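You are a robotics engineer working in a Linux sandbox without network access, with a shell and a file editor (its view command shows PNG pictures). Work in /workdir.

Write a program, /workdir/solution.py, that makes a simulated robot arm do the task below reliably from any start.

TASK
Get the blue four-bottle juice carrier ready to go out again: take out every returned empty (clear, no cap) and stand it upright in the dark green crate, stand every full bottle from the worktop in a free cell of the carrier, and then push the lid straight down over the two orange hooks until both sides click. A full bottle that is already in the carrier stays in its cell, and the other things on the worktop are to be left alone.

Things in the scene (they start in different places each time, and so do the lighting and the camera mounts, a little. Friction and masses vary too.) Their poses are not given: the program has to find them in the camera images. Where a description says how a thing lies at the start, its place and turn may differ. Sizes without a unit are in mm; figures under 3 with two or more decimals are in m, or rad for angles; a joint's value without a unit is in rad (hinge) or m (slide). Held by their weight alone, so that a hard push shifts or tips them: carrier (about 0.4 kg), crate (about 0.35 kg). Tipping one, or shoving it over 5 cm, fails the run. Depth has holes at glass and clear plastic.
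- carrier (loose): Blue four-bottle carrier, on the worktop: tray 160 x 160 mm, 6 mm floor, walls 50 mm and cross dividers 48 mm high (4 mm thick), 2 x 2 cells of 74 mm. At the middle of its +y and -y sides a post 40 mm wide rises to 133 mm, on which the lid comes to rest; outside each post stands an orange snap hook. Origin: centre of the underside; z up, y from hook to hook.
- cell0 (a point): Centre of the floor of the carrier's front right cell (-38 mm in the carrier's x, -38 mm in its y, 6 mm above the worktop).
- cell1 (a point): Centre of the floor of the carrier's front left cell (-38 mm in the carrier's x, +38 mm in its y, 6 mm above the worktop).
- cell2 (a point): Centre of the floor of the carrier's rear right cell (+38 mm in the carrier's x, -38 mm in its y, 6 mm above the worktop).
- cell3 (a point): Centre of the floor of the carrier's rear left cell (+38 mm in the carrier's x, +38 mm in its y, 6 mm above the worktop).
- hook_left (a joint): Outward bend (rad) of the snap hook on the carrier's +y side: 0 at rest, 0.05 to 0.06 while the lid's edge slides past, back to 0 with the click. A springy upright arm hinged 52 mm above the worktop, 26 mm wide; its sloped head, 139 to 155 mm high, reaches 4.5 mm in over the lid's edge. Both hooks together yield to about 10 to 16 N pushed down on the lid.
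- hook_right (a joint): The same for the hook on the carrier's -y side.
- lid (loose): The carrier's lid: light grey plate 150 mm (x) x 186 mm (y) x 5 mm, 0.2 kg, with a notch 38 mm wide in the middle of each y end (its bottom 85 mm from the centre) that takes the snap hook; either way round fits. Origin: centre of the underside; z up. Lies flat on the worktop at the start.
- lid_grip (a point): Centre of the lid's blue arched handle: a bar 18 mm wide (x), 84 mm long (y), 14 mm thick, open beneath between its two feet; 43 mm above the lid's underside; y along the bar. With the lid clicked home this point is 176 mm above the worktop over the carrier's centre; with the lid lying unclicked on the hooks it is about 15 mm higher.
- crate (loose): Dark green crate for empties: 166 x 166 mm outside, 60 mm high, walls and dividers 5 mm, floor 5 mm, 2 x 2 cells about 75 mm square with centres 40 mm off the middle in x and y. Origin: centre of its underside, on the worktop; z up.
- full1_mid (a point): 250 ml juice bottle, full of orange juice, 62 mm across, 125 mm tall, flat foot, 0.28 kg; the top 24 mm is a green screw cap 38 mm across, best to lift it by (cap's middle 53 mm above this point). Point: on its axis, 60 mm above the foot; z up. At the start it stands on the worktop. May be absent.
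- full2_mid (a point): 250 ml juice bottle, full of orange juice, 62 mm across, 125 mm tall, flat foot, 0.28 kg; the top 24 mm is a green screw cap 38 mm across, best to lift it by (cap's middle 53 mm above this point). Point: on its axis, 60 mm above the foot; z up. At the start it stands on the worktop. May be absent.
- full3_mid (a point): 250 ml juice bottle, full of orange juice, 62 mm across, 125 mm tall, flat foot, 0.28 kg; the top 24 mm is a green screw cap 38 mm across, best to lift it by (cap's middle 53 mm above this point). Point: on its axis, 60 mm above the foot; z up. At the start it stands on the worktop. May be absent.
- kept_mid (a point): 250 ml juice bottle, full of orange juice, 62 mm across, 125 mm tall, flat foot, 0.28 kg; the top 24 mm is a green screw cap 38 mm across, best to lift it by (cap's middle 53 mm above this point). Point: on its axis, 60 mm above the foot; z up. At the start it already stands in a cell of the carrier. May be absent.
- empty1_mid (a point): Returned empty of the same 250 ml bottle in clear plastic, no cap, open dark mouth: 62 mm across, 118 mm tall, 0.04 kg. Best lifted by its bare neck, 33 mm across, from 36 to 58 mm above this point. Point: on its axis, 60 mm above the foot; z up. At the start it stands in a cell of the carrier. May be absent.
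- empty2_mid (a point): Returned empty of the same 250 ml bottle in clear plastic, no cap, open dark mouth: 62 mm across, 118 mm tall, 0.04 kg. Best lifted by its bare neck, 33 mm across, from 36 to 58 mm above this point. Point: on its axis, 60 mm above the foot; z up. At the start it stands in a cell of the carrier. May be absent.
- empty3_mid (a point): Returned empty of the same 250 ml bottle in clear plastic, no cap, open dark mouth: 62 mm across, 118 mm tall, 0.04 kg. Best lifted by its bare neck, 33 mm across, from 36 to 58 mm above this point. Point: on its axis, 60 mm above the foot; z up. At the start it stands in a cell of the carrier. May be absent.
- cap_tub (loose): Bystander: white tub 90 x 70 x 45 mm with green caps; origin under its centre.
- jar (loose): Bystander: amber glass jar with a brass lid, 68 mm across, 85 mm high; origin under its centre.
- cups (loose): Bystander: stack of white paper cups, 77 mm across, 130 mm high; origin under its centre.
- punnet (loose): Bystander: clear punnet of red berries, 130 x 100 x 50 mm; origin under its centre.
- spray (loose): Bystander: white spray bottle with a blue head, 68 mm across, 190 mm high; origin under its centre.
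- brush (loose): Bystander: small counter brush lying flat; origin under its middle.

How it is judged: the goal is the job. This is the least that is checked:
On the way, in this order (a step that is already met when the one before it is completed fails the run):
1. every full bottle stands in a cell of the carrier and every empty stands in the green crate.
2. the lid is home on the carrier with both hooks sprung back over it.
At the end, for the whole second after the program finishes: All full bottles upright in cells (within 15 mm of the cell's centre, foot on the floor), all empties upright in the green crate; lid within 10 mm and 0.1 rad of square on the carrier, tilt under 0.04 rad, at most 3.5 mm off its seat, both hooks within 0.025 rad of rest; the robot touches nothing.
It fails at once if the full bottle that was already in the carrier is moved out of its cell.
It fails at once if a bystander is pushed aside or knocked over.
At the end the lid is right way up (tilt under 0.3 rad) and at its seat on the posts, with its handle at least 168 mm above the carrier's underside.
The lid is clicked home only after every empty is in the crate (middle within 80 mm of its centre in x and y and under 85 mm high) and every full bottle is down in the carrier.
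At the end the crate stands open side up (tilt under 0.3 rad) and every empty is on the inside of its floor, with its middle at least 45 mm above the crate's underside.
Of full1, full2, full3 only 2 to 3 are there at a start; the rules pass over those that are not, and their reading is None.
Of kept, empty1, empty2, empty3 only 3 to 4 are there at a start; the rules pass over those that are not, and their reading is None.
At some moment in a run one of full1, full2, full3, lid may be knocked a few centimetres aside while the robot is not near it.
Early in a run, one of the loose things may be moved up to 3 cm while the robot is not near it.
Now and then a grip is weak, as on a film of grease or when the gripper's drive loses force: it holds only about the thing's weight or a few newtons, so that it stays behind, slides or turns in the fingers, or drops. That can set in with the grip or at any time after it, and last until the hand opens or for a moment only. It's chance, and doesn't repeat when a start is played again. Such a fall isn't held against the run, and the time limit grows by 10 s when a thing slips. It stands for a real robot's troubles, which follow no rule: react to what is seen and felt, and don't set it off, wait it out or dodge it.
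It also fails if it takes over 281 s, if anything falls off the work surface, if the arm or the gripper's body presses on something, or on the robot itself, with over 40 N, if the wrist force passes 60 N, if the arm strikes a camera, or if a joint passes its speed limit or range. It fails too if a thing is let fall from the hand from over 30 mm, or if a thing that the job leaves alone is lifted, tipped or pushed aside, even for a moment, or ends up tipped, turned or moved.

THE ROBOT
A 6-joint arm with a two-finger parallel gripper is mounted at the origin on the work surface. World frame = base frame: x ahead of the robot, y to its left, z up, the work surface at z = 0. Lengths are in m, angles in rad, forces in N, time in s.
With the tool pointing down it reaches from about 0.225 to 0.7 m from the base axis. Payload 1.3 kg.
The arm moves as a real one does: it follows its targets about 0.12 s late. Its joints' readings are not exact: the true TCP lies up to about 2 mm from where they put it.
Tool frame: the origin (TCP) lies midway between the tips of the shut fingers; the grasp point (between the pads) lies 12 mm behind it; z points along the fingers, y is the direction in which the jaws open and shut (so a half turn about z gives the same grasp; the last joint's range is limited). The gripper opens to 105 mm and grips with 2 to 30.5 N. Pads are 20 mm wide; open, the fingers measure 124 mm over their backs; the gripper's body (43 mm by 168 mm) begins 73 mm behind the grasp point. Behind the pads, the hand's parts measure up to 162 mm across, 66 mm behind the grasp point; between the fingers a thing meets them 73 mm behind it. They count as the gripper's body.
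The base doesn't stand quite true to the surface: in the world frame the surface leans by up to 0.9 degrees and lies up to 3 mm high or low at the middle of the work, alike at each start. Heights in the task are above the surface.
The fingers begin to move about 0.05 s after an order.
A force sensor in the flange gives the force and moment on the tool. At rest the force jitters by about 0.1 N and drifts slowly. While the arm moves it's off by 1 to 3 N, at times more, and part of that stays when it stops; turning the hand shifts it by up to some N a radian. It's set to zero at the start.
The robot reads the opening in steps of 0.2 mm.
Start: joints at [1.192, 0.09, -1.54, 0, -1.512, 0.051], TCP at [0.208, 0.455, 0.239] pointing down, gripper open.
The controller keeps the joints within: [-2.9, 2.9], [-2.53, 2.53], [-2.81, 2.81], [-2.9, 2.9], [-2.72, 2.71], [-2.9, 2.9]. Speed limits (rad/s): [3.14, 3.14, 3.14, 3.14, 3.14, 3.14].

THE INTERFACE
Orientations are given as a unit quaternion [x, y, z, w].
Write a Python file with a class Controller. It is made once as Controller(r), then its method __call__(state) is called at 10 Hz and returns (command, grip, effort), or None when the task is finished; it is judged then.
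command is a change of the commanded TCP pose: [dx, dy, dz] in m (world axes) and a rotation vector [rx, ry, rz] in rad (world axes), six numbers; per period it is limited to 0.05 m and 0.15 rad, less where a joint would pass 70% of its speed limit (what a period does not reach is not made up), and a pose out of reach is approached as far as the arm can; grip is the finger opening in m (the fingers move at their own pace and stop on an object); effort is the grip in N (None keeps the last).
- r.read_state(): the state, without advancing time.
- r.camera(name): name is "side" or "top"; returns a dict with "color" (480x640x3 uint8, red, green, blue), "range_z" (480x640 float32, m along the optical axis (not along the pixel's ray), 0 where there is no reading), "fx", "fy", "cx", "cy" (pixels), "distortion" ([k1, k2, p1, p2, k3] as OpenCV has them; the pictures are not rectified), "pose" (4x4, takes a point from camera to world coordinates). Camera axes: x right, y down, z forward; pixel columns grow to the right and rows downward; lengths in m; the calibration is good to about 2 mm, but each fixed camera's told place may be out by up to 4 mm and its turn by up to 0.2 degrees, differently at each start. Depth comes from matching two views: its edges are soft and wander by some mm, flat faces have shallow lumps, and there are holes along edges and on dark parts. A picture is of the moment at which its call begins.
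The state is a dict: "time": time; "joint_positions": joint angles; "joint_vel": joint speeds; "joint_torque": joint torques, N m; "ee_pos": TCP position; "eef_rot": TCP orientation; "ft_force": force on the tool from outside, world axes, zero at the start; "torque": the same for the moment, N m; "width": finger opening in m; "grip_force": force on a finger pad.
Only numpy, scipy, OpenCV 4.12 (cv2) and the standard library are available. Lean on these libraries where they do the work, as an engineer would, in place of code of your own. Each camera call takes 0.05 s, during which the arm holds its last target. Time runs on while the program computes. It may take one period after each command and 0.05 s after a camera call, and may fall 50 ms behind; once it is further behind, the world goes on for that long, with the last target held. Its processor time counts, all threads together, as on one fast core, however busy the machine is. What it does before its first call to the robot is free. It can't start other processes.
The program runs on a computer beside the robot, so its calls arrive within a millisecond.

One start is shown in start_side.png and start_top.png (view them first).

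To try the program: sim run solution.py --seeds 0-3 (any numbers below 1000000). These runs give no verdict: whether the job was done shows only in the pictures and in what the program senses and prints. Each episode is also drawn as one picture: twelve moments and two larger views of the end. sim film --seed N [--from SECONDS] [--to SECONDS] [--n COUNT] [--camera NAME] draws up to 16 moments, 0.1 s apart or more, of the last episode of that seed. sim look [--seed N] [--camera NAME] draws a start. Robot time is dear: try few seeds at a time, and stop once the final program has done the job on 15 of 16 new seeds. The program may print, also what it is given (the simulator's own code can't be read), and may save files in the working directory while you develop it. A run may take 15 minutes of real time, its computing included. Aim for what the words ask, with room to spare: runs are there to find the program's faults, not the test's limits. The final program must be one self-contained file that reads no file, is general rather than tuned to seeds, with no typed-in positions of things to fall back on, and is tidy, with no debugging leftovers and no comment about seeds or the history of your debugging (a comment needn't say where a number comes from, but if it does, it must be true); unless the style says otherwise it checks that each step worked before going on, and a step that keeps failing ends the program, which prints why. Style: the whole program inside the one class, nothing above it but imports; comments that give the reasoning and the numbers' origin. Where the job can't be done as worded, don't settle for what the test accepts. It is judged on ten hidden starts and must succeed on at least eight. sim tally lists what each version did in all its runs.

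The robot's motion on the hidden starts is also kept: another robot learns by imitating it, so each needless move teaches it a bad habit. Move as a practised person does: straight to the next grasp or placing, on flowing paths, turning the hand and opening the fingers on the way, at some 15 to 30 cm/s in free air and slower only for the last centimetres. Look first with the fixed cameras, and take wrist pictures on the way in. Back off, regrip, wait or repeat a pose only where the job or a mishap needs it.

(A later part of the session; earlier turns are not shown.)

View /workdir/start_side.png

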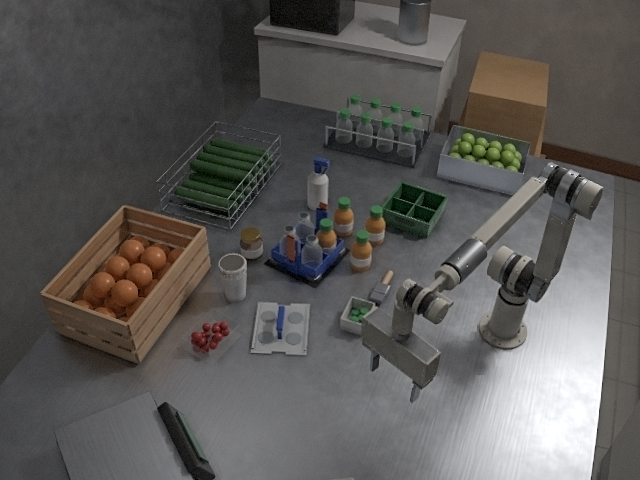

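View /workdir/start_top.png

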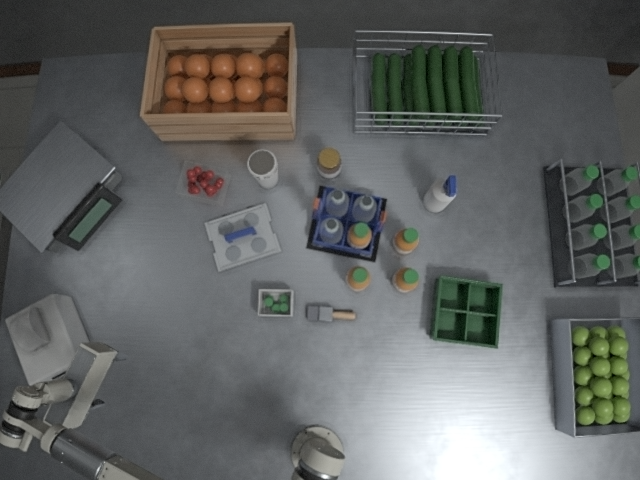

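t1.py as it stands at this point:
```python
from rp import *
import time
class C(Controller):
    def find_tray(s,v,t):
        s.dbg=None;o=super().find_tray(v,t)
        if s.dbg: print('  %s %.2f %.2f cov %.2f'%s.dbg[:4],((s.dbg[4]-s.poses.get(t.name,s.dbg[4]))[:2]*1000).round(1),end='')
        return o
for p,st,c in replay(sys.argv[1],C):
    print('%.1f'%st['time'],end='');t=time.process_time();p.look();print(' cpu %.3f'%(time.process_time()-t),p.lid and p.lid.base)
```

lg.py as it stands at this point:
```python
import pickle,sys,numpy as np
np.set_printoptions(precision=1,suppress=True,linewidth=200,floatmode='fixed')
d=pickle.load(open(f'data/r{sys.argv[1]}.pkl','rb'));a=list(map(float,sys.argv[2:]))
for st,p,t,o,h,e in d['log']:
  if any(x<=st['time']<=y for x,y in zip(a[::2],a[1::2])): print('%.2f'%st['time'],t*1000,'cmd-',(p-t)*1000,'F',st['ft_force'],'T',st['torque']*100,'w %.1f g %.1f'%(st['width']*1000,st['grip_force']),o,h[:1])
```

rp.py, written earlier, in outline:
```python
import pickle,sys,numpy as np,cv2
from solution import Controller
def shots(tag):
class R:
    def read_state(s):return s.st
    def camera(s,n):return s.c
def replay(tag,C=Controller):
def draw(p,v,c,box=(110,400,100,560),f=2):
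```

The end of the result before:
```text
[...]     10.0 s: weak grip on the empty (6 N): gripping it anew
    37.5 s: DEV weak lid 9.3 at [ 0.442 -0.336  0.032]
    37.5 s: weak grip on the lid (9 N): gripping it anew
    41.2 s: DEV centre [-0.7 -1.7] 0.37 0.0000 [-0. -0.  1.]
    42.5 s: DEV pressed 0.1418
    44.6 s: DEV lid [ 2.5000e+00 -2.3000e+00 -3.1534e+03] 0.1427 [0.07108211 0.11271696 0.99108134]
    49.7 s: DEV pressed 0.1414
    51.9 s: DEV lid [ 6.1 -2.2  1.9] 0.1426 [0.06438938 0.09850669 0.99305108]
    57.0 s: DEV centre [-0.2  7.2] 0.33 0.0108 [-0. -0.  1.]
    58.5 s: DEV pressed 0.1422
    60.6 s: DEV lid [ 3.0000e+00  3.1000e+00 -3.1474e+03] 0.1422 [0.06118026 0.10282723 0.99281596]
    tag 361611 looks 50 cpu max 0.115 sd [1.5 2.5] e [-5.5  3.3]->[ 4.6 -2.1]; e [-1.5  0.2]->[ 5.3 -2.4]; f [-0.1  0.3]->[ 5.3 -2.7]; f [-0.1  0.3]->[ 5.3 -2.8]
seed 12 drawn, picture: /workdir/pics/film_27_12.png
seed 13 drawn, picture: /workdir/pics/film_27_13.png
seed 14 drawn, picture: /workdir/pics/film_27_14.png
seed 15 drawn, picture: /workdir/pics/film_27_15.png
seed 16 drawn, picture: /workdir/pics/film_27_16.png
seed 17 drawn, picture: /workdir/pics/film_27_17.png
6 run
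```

```bash
cd /workdir; python3 rp.py 356727 0 34 36.3 ; cp pics/f.png pics/a.png; python3 t1.py 356727 | tail -14;  python3 rp.py 328734 0 $(python3 t1.py 328734 | sed -n '14p;17p;20p;24p;25p' | cut -d' ' -f1); cp pics/f.png pics/b.png; python3 t1.py 328734;  python3 rp.py 361611 0 8.8 $(python3 t1.py 361611 | sed -n '24p;28p;30p' | cut -d' ' -f1) 44.6
```

View /workdir/pics/a.png

View /workdir/pics/b.png

View /workdir/pics/f.png

```text
30.4 cpu 0.064 [ 0.532  0.085 -0.005]
31.4 cpu 0.055 [ 0.532  0.085 -0.005]
31.9 cpu 0.071 [ 0.532  0.085 -0.005]
33.6 cpu 0.049 [ 0.532  0.085 -0.005]
34.2 cpu 0.049 [ 0.532  0.085 -0.005]
36.3  carrier 0.77 0.54 cov 0.00 [12.7 -2.6] cpu 0.076 [ 0.532  0.085 -0.005]
36.9  carrier 0.70 0.49 cov 0.00 [-0.  -0.1]  crate 1.00 0.60 cov 0.00 [0.1 0.4] cpu 0.089 [ 0.532  0.085 -0.005]
38.6  crate 0.97 0.62 cov 0.00 [ 0.  -0.1] cpu 0.070 [ 0.532  0.085 -0.005]
39.1  crate 0.97 0.63 cov 0.00 [-0.   0.2] cpu 0.068 [ 0.532  0.085 -0.005]
41.2  carrier 0.78 0.55 cov 0.00 [0.  0.1]  crate 0.98 0.57 cov 0.00 [ 0.1 -0.3] cpu 0.092 [ 0.532  0.085 -0.005]
41.8  carrier 0.73 0.53 cov 0.00 [ 0.1 -0. ] cpu 0.078 [ 0.532  0.085 -0.005]
43.5 cpu 0.055 [ 0.532  0.085 -0.005]
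44.0  crate 0.96 0.64 cov 0.00 [-0.   0.2] cpu 0.067 [ 0.532  0.085 -0.005]
46.1  carrier 0.77 0.53 cov 0.00 [0.1 0. ] cpu 0.080 [ 0.532  0.085 -0.005]
0.0  carrier 0.79 0.55 cov 0.00 [0. 0.]  crate 0.80 0.96 cov 0.00 [0. 0.] cpu 0.141 None
0.8  carrier 0.80 0.58 cov 0.00 [-0.1 -0.1]  crate 0.80 0.92 cov 0.00 [-0.  0.] cpu 0.092 None
1.3  carrier 0.80 0.55 cov 0.00 [0.  0.1]  crate 0.54 0.72 cov 0.15 [0.1 0. ] cpu 0.092 None
2.8  crate 0.75 0.76 cov 0.25 [-0.  -0.1] cpu 0.071 None
4.3 cpu 0.065 [ 0.48   0.083 -0.005]
6.1  carrier 0.79 0.58 cov 0.00 [-0.1  0.1] cpu 0.074 [ 0.48   0.083 -0.005]
7.2  carrier 0.80 0.59 cov 0.00 [-0.  -0.1] cpu 0.088 [ 0.48   0.083 -0.005]
8.6  crate 0.80 0.82 cov 0.00 [-0. -0.] cpu 0.068 [ 0.48   0.083 -0.005]
9.8  crate 0.78 0.81 cov 0.10 [-0. -0.] cpu 0.058 [ 0.48   0.083 -0.005]
10.3 cpu 0.054 [0.478 0.223 0.   ]
12.4  carrier 0.79 0.63 cov 0.00 [0.5 0.1] cpu 0.065 [0.478 0.223 0.   ]
13.0  carrier 0.80 0.63 cov 0.00 [ 0.1 -0. ] cpu 0.065 [0.478 0.223 0.   ]
13.6  carrier 0.79 0.59 cov 0.00 [-0.  -0.3]  crate 0.15 0.10 cov 0.70 [63.4 -3.5] cpu 0.079 [0.478 0.223 0.   ]
15.1  crate 0.79 0.79 cov 0.00 [-0.1  0.2] cpu 0.072 [0.478 0.223 0.   ]
16.8  crate 0.71 0.71 cov 0.05 [ 0.2 -0. ] cpu 0.061 [0.478 0.223 0.   ]
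17.2  carrier 0.81 0.66 cov 0.00 [-0.5  0. ] cpu 0.066 [0.478 0.223 0.   ]
19.4  carrier 0.80 0.70 cov 0.00 [0.2 0.1] cpu 0.073 [0.478 0.223 0.   ]
20.4  carrier 0.81 0.70 cov 0.00 [-0.1  0. ] cpu 0.065 [0.478 0.223 0.   ]
22.3 cpu 0.057 [0.478 0.223 0.   ]
24.5 cpu 0.055 [0.478 0.223 0.   ]
27.5  crate 0.72 0.65 cov 0.15 [-0.1  0.1] cpu 0.069 [0.478 0.223 0.   ]
29.5  carrier 0.60 0.57 cov 0.00 [ 89.8 -33. ] cpu 0.062 [0.478 0.223 0.   ]
30.9  carrier 0.59 0.58 cov 0.00 [-0.1 -0. ] cpu 0.065 [0.478 0.223 0.   ]
31.7  carrier 0.62 0.55 cov 0.00 [0.3 0.1] cpu 0.056 [0.478 0.223 0.   ]
32.3  carrier 0.62 0.58 cov 0.00 [0.1 0. ] cpu 0.047 [0.478 0.223 0.   ]
33.6 cpu 0.035 [0.478 0.223 0.   ]
34.2 cpu 0.042 [0.478 0.223 0.   ]
35.9  carrier 0.59 0.58 cov 0.00 [-0.3 -0.1] cpu 0.050 [0.478 0.223 0.   ]
36.5  carrier 0.60 0.59 cov 0.00 [ 0. -0.] cpu 0.057 [0.478 0.223 0.   ]
37.8 cpu 0.038 [0.478 0.223 0.   ]
38.4 cpu 0.042 [0.478 0.223 0.   ]
40.1  carrier 0.61 0.59 cov 0.00 [0.1 0.2] cpu 0.071 [0.478 0.223 0.   ]
```

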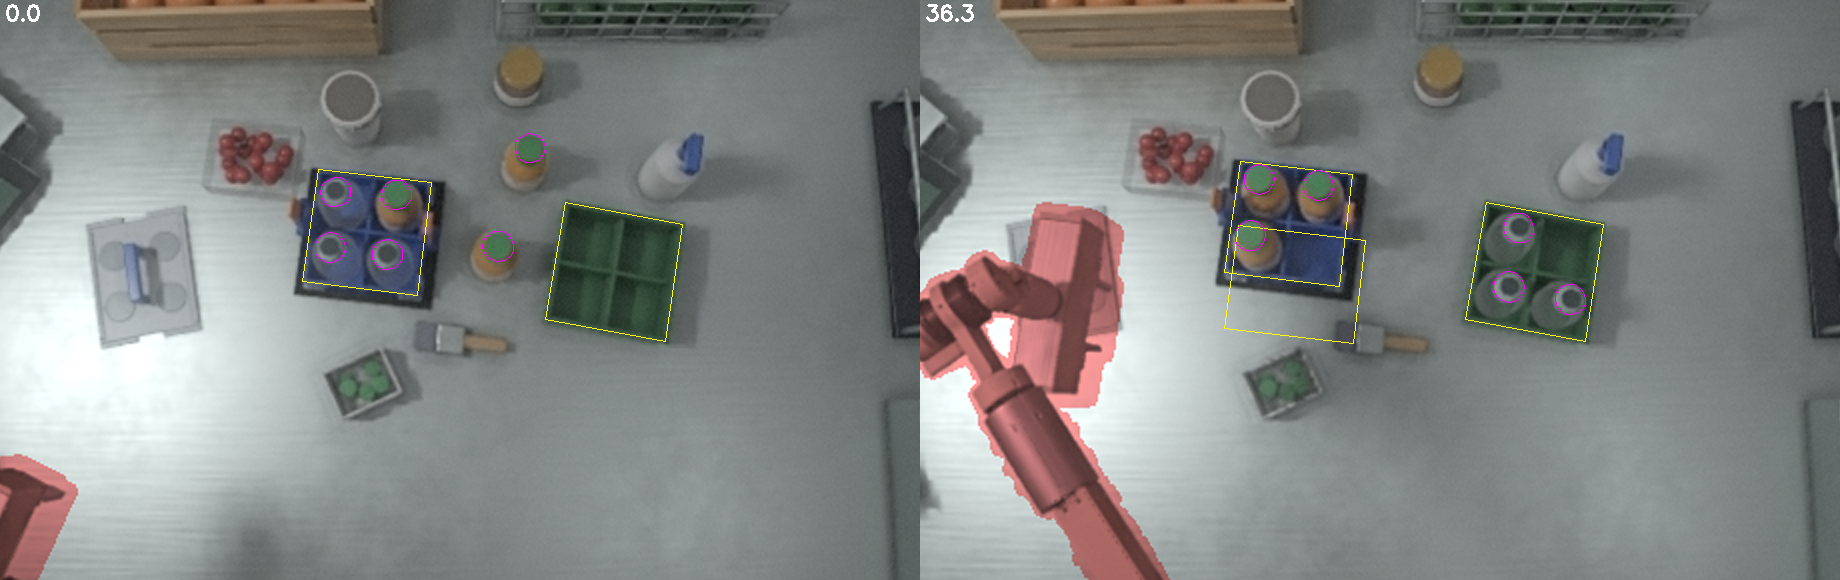

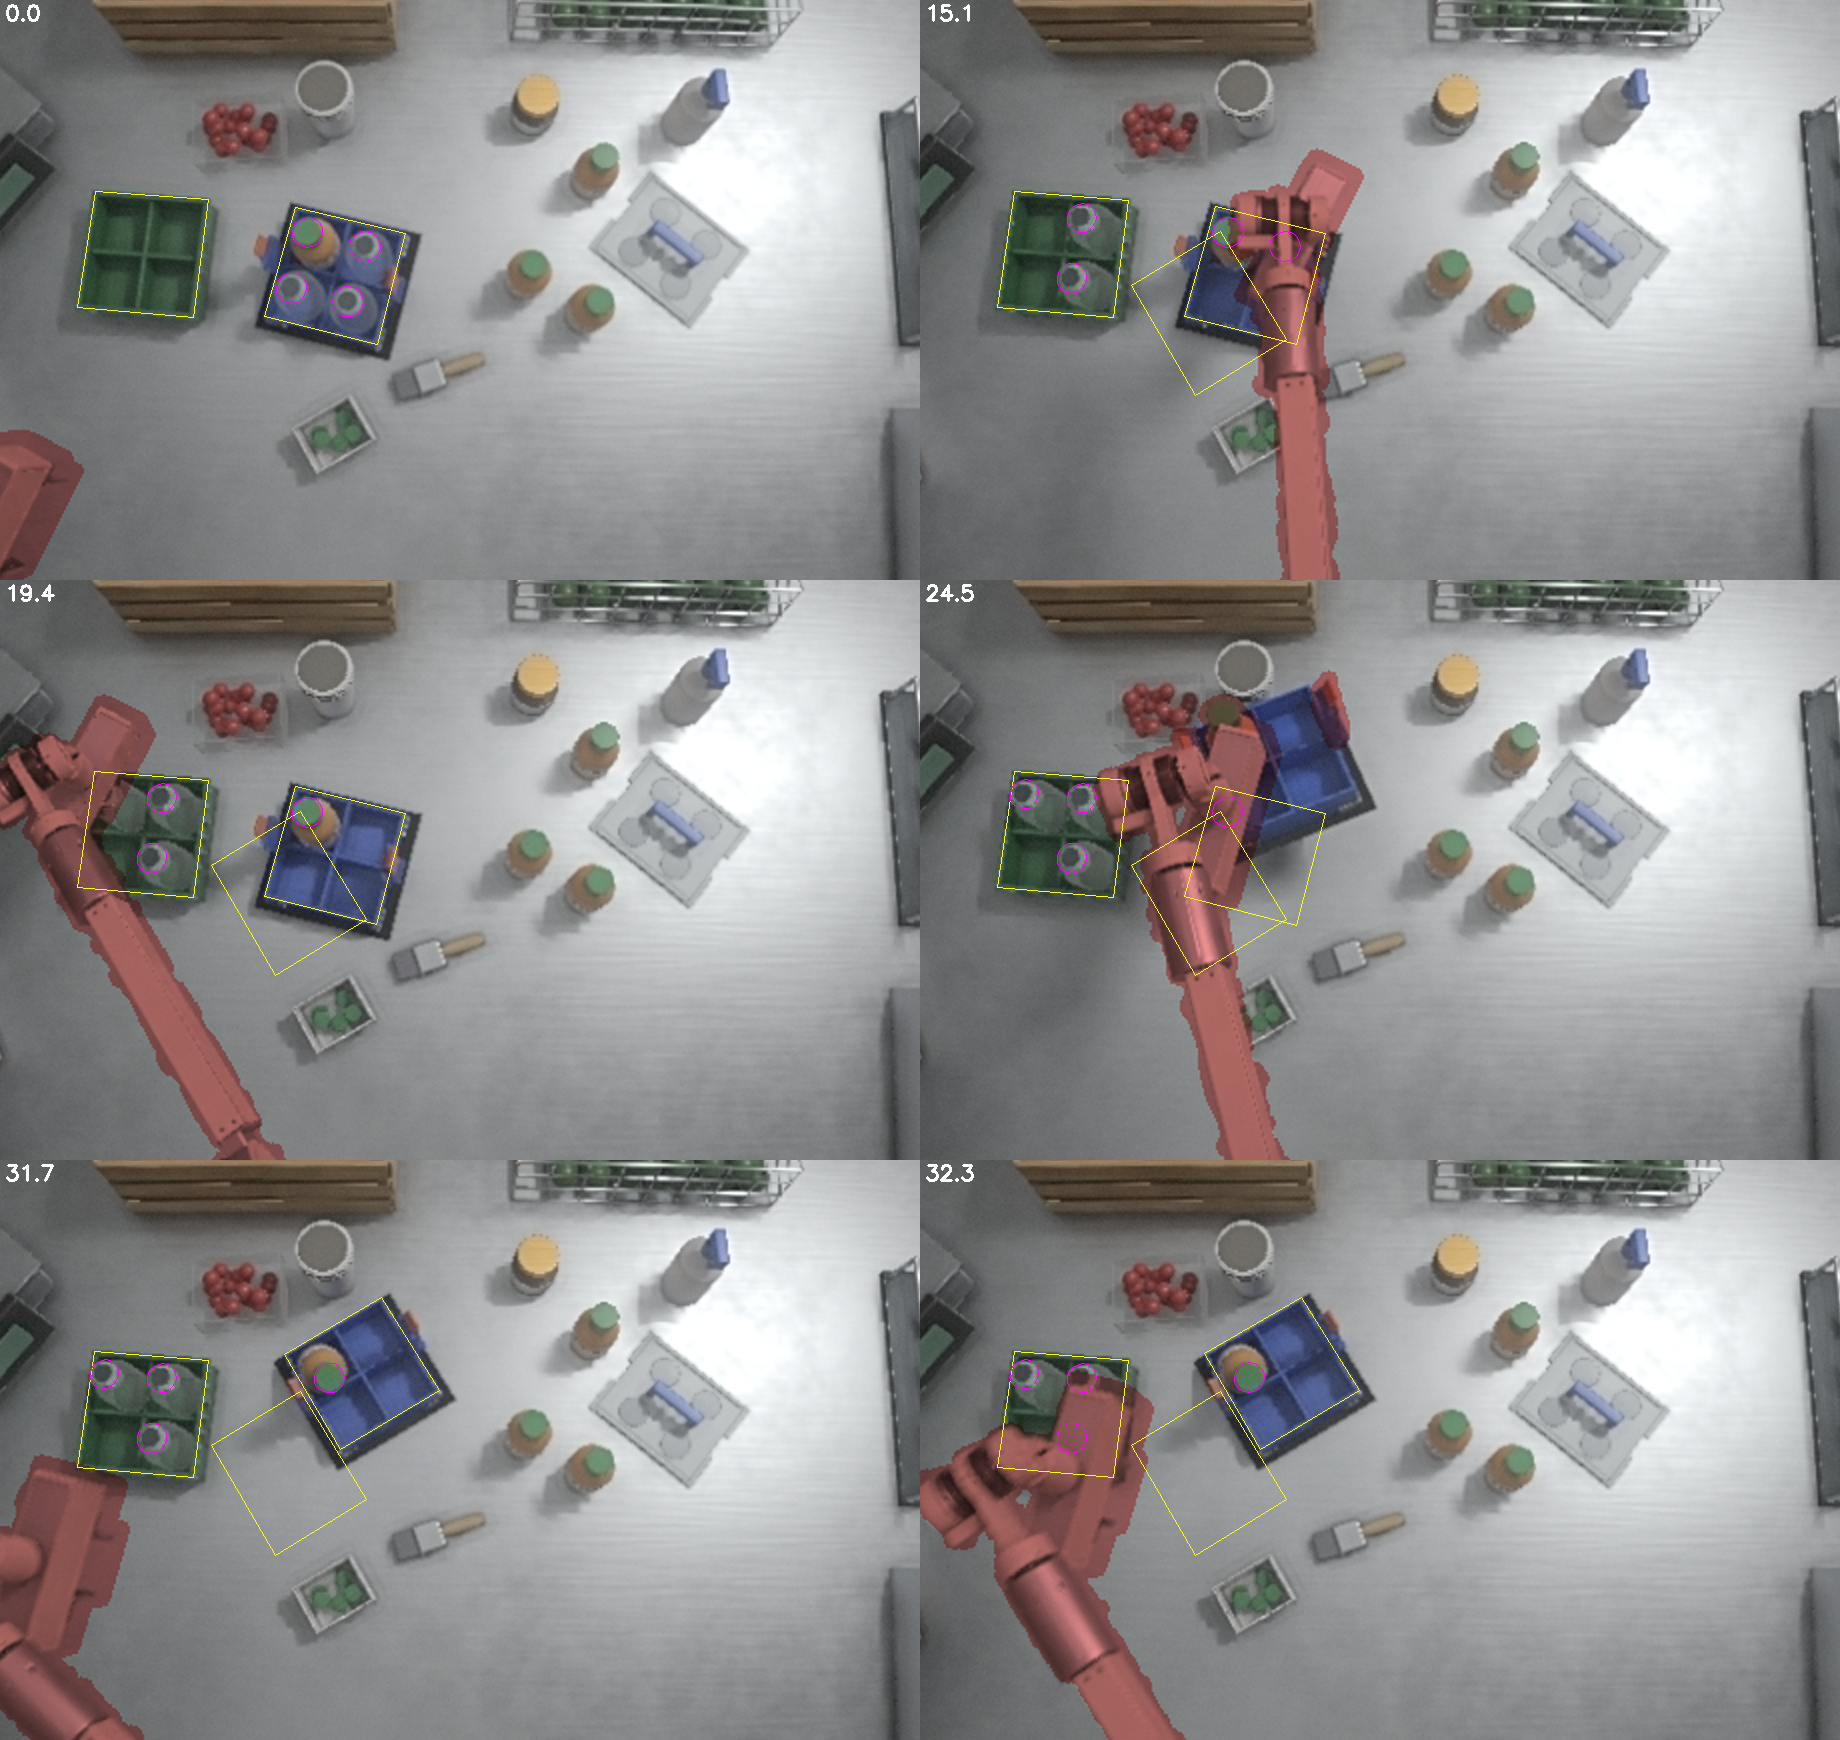

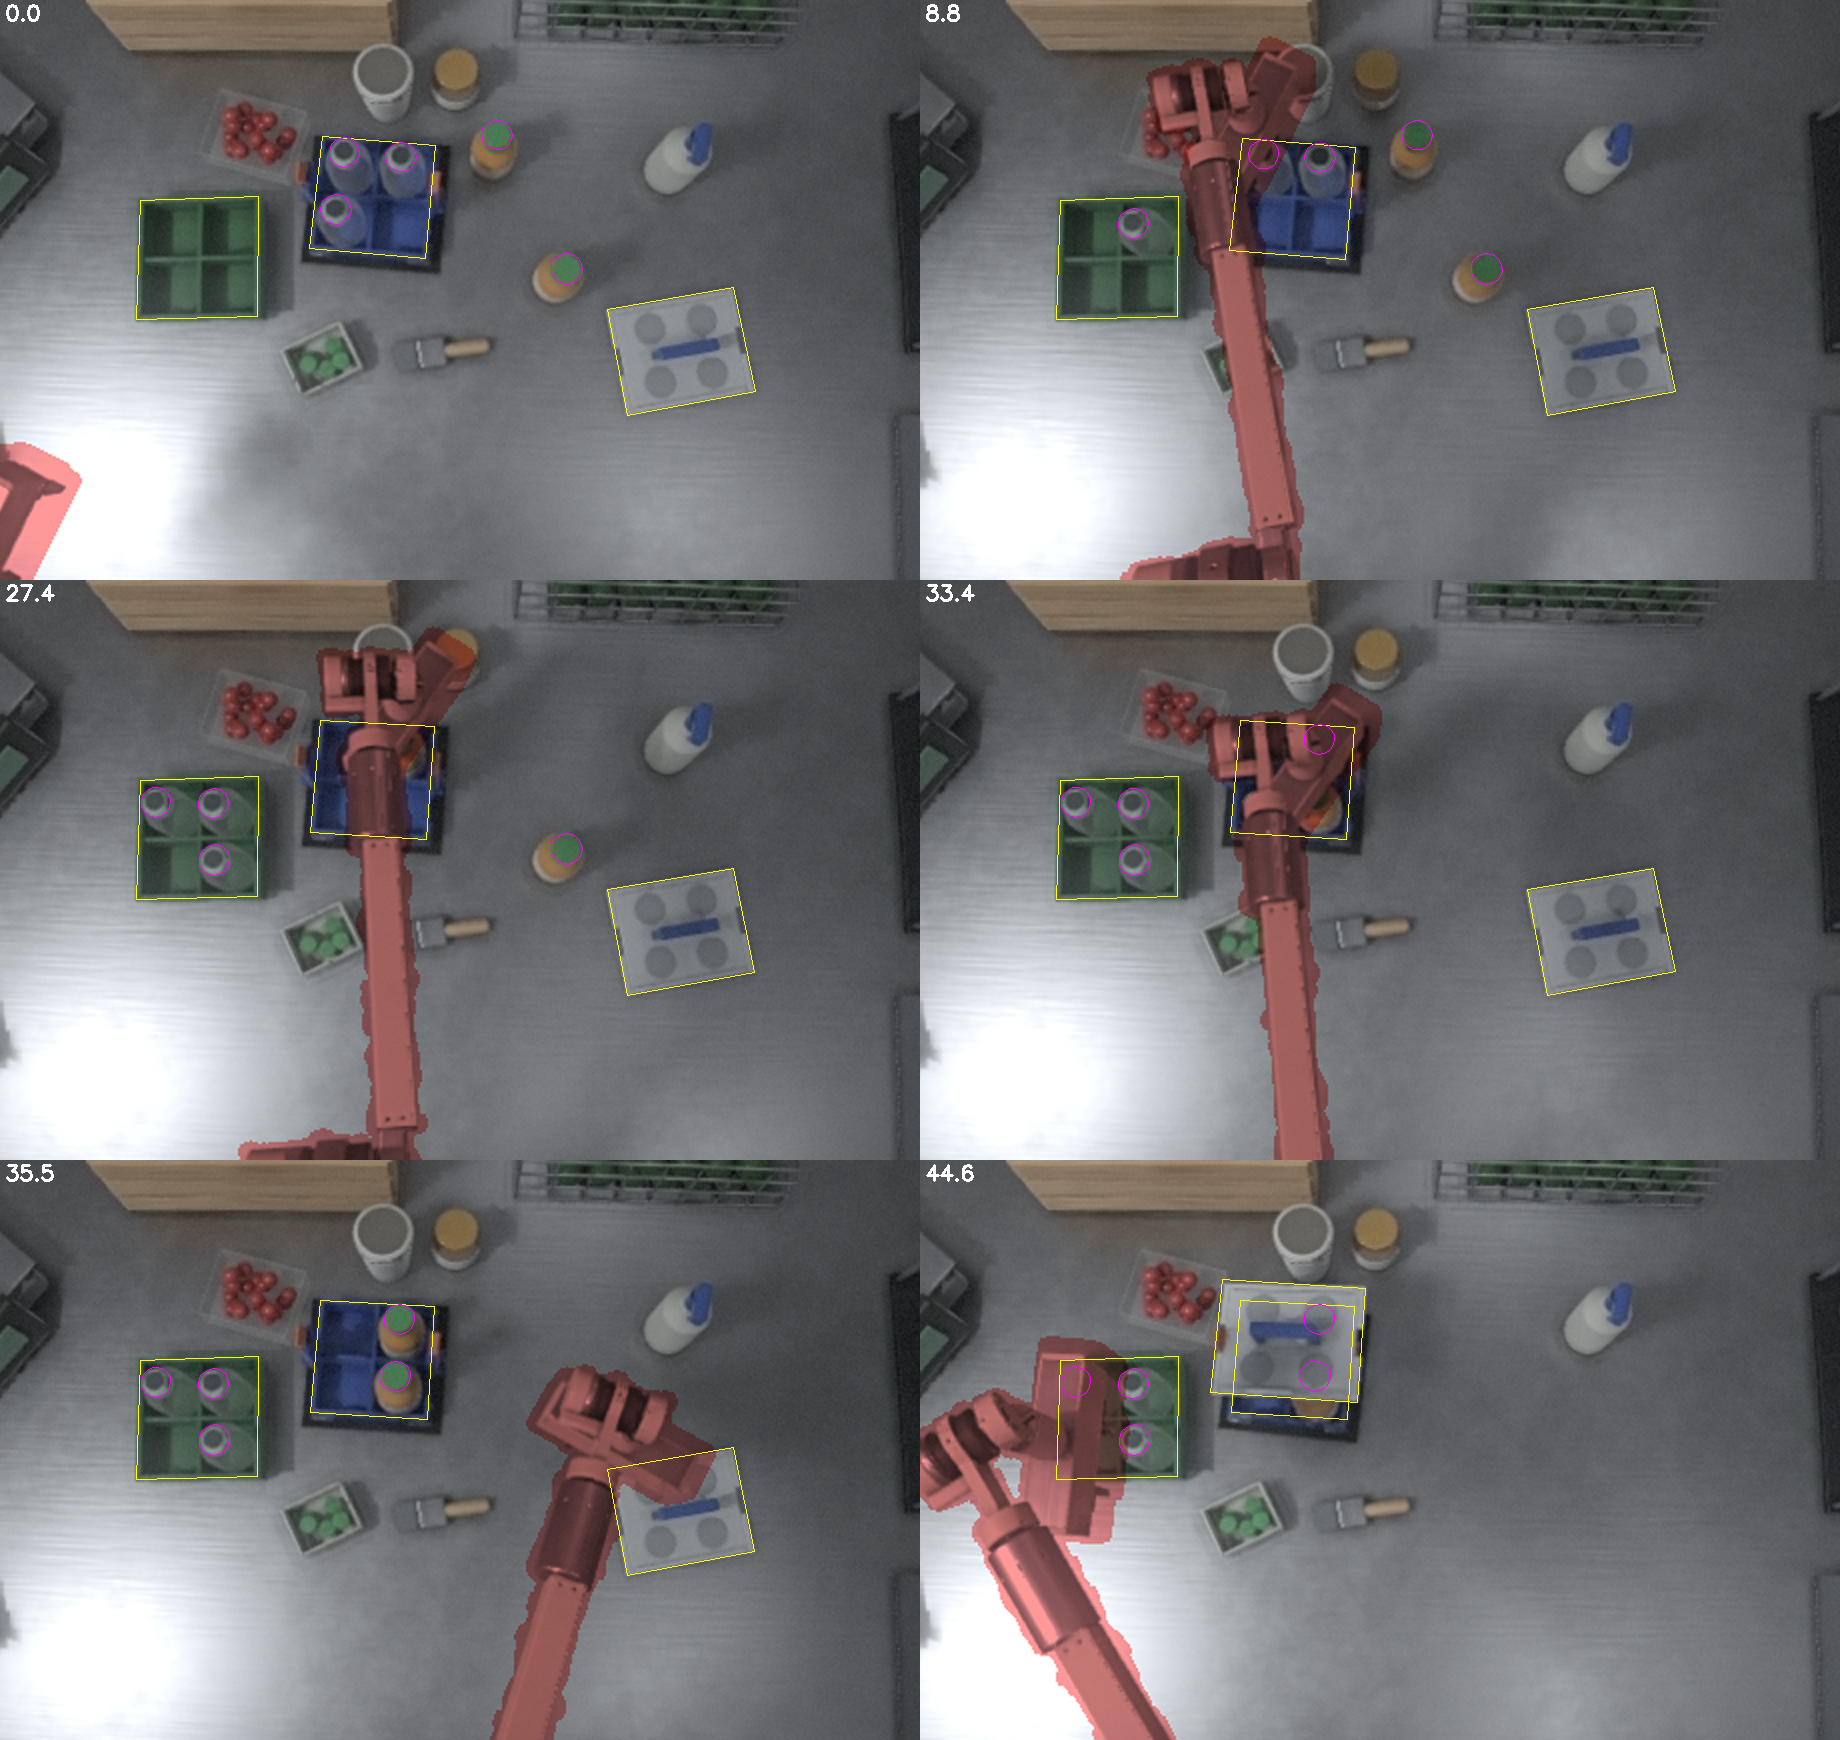

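```bash
cd /workdir; python3 lg.py 361611 40.8 43.0 56.8 58.7; cat > t3.py <<'E'
from rp import *
ims=[]
def ortho(p,v,c,pose,z,half=.12,res=.0005):
    g=np.arange(-half,half,res)+res/2;X,Y=np.meshgrid(g,g)
    uv=p.project(v,p.posed(np.c_[X.ravel(),Y.ravel(),np.full(X.size,z)],pose)).reshape(len(g),len(g),2).astype(np.float32)
    im=cv2.convertScaleAbs(cv2.remap(c['color'][...,::-1].copy(),uv,None,cv2.INTER_CUBIC),alpha=1.3)
    im[::4,240]=im[240,::4]=(0,0,255);return im
for tag,ts in((361611,(35.5,41.2,44.6,60.6)),(353880,(0,52.6,54.3,56.3))):
  L=[]
  for p,st,c in replay(tag):
    v=p.look()
    if any(abs(st['time']-t)<.09 for t in ts): L.append(ortho(p,v,c,p.poses['carrier'],.153))
  ims.append(np.hstack((L+[L[0]*0]*4)[:4]))
cv2.imwrite('pics/f.png',np.vstack(ims))
E
python3 t3.py; sim film --seed 17 --from 41 --to 44 --n 4
```

View /workdir/pics/f.png

```text
40.85 [614.7  42.7 220.6] cmd- [21.3 46.4 -8.1] F [ 2.3 -3.0 -1.9] T [15.4  7.0 12.0] w 17.8 g 30.0 0.0 l
40.95 [625.6  66.3 219.3] cmd- [ 15.2  33.3 -13.6] F [ 1.3 -2.0 -1.8] T [20.2  4.4 12.5] w 17.8 g 30.0 0.0 l
41.05 [634.1  85.2 215.5] cmd- [  7.4  16.2 -18.8] F [ 1.4 -2.5 -0.7] T [21.9  1.8 11.6] w 17.8 g 30.0 0.0 l
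41.15 [638.8  96.6 208.5] cmd- [  2.8   4.7 -15.2] F [ 3.2 -3.2 -1.5] T [23.5  6.3 11.8] w 17.8 g 30.0 0.0 l
41.25 [641.4 100.4 200.8] cmd- [ -0.6  -0.7 -10.0] F [ 2.1 -3.7 -1.8] T [18.3  3.6 11.0] w 17.8 g 30.0 0.0 l
41.40 [642.0 100.7 195.2] cmd- [-1.1 -1.0 -6.9] F [ 1.3 -3.6 -1.5] T [13.4  6.3 11.1] w 17.8 g 30.0 0.0 l
41.50 [641.2 100.5 191.6] cmd- [-0.4 -0.8 -5.8] F [ 1.4 -3.2 -1.4] T [13.1  9.6 10.2] w 17.8 g 30.0 0.0 l
41.60 [640.8 100.4 188.6] cmd- [ 0.1 -0.7 -5.3] F [ 2.0 -3.4 -1.4] T [14.4  7.8 10.2] w 17.8 g 30.0 0.0 l
41.70 [640.8 100.4 186.3] cmd- [ 0.1 -0.7 -5.6] F [ 1.3 -3.0 -1.7] T [12.5  8.1 11.5] w 17.8 g 30.0 0.0 l
41.80 [641.0 100.4 184.9] cmd- [-0.2 -0.7 -6.6] F [ 1.2 -2.7  2.1] T [ 1.2 29.6  4.1] w 17.8 g 30.0 0.0 l
41.90 [641.5 100.3 183.6] cmd- [-0.6 -0.6 -7.8] F [ 0.6 -3.1  4.0] T [-19.2  42.0  -0.8] w 17.8 g 30.0 0.0 l
42.00 [641.8 100.2 181.8] cmd- [-0.9 -0.5 -8.5] F [ 0.8 -3.8  5.2] T [-25.9  38.1  -1.6] w 17.8 g 30.0 0.0 l
42.10 [641.9 100.0 179.8] cmd- [-1.0 -0.4 -9.0] F [ 0.0 -4.0  9.2] T [-34.8  54.4  -2.4] w 17.8 g 30.0 0.0 l
42.20 [642.2 100.0 176.5] cmd- [-1.3 -0.3 -8.2] F [ 3.3 -3.4  3.0] T [-25.6  -1.0  14.6] w 17.8 g 30.0 0.0 l
42.30 [642.1 100.0 174.4] cmd- [-1.2 -0.4 -8.6] F [ 1.0 -2.5 10.6] T [ 5.6 61.1 15.2] w 17.8 g 30.0 0.0 l
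42.40 [642.7 100.1 174.2] cmd- [ -1.8  -0.5 -11.0] F [-1.8 -2.4 16.1] T [ 18.5 115.4  10.3] w 17.8 g 30.0 0.0 l
42.50 [643.3 100.2 174.1] cmd- [-2.5 -0.6  0.0] F [-3.8 -2.6 21.6] T [ 21.1 157.9   2.8] w 17.8 g 30.0 0.0 l
42.60 [643.6 100.3 174.0] cmd- [-2.8 -0.7  0.1] F [-3.6 -2.6 22.8] T [ 24.9 155.7   2.9] w 17.8 g 30.0 0.06 
42.70 [641.9 100.0 172.7] cmd- [-1.0 -0.4  1.4] F [ 0.8 -3.3 -0.6] T [13.8 13.1 10.7] w 22.8 g 0.0 0.06 
42.85 [640.3  99.8 172.0] cmd- [ 0.6 -0.1  2.1] F [ 1.7 -3.6  0.3] T [13.9  8.0 10.7] w 52.9 g 0.0 0.06 
42.95 [640.0  99.8 172.0] cmd- [ 0.8 -0.1  5.5] F [ 1.8 -3.8 -0.0] T [14.7  9.9 11.5] w 59.1 g 0.0 0.06 
56.80 [647.6 103.5 187.8] cmd- [-6.0 -2.1  8.9] F [ 1.5 -3.3 -6.2] T [-15.4  -8.1  15.9] w 17.8 g 30.0 0.0 l
56.90 [644.9 102.1 194.9] cmd- [-3.3 -0.7 -1.6] F [-0.0 -4.7 -5.1] T [-38.3   6.8  13.4] w 17.8 g 30.0 0.0 l
57.00 [641.6 100.9 193.5] cmd- [-0.2  7.7 -2.7] F [ 1.0 -4.4 -5.6] T [-28.2   5.2  10.5] w 17.8 g 30.0 0.0 l
57.15 [641.3 102.2 189.8] cmd- [ 0.1  6.4 -1.5] F [ 1.5 -4.8 -5.4] T [-15.9   8.0  10.5] w 17.8 g 30.0 0.0 l
57.25 [641.5 105.4 188.8] cmd- [-0.2  3.1 -3.0] F [ 1.5 -5.2 -6.1] T [-44.3   9.4  11.6] w 17.8 g 30.0 0.0 l
57.35 [641.3 107.3 186.8] cmd- [-0.0  1.3 -3.5] F [ 2.2 -4.6 -6.2] T [-34.3  10.5  11.3] w 17.8 g 30.0 0.0 l
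57.45 [641.4 108.0 184.7] cmd- [-0.0  0.6 -3.9] F [ 2.0 -4.4 -5.3] T [-24.9   8.0   9.2] w 17.8 g 30.0 0.0 l
57.55 [641.5 108.8 183.1] cmd- [-0.1 -0.2 -4.8] F [ 2.2 -3.9 -5.1] T [-2.9  8.8 11.5] w 17.8 g 30.0 0.0 l
57.65 [641.7 109.0 182.0] cmd- [-0.4 -0.4 -6.1] F [ 1.8 -4.0 -2.6] T [ 1.0 16.0 12.8] w 17.8 g 30.0 0.0 l
57.75 [642.1 109.2 180.8] cmd- [-0.7 -0.6 -7.5] F [ 0.7 -3.9 -1.2] T [16.3 26.0 17.3] w 17.8 g 30.0 0.0 l
57.85 [642.3 109.3 179.4] cmd- [-1.0 -0.7 -8.6] F [ 0.0 -4.4  3.4] T [42.4 54.7 26.5] w 17.8 g 30.0 0.0 l
57.95 [642.7 109.3 177.7] cmd- [-1.3 -0.8 -9.4] F [ 0.6 -4.6  3.3] T [37.0 40.8 22.6] w 17.8 g 30.0 0.0 l
58.05 [642.5 109.2 175.1] cmd- [-1.1 -0.7 -9.3] F [ 0.9 -4.7  4.4] T [30.1 26.6 17.2] w 17.8 g 30.0 0.0 l
58.15 [642.8 109.3 174.9] cmd- [ -1.5  -0.7 -11.6] F [-1.9 -4.5 12.8] T [ 26.8 103.1  24.4] w 17.8 g 30.0 0.0 l
58.25 [643.2 109.4 174.7] cmd- [ -1.9  -0.8 -13.9] F [-4.2 -5.0 17.4] T [ 29.6 159.4  34.4] w 17.8 g 30.1 0.0 l
58.35 [644.0 109.6 174.6] cmd- [ -2.7  -1.0 -16.3] F [-5.3 -4.9 20.7] T [ 25.5 177.5  33.0] w 17.8 g 30.1 0.0 l
58.45 [644.8 109.7 174.5] cmd- [-3.4 -1.1  0.0] F [-5.6 -5.7 23.2] T [ 14.8 188.1  22.5] w 17.8 g 30.1 0.0 l
58.55 [645.0 109.8 174.6] cmd- [-3.6 -1.2 -0.1] F [-2.5 -4.7 18.3] T [ 31.6 122.0  33.3] w 17.8 g 30.1 0.06 
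58.65 [642.1 109.4 174.9] cmd- [-0.7 -0.8 -0.4] F [ 1.4 -4.1 -0.7] T [12.2 10.9 10.3] w 22.8 g 0.0 0.06 
picture: /workdir/pics/part_1_17.png
```

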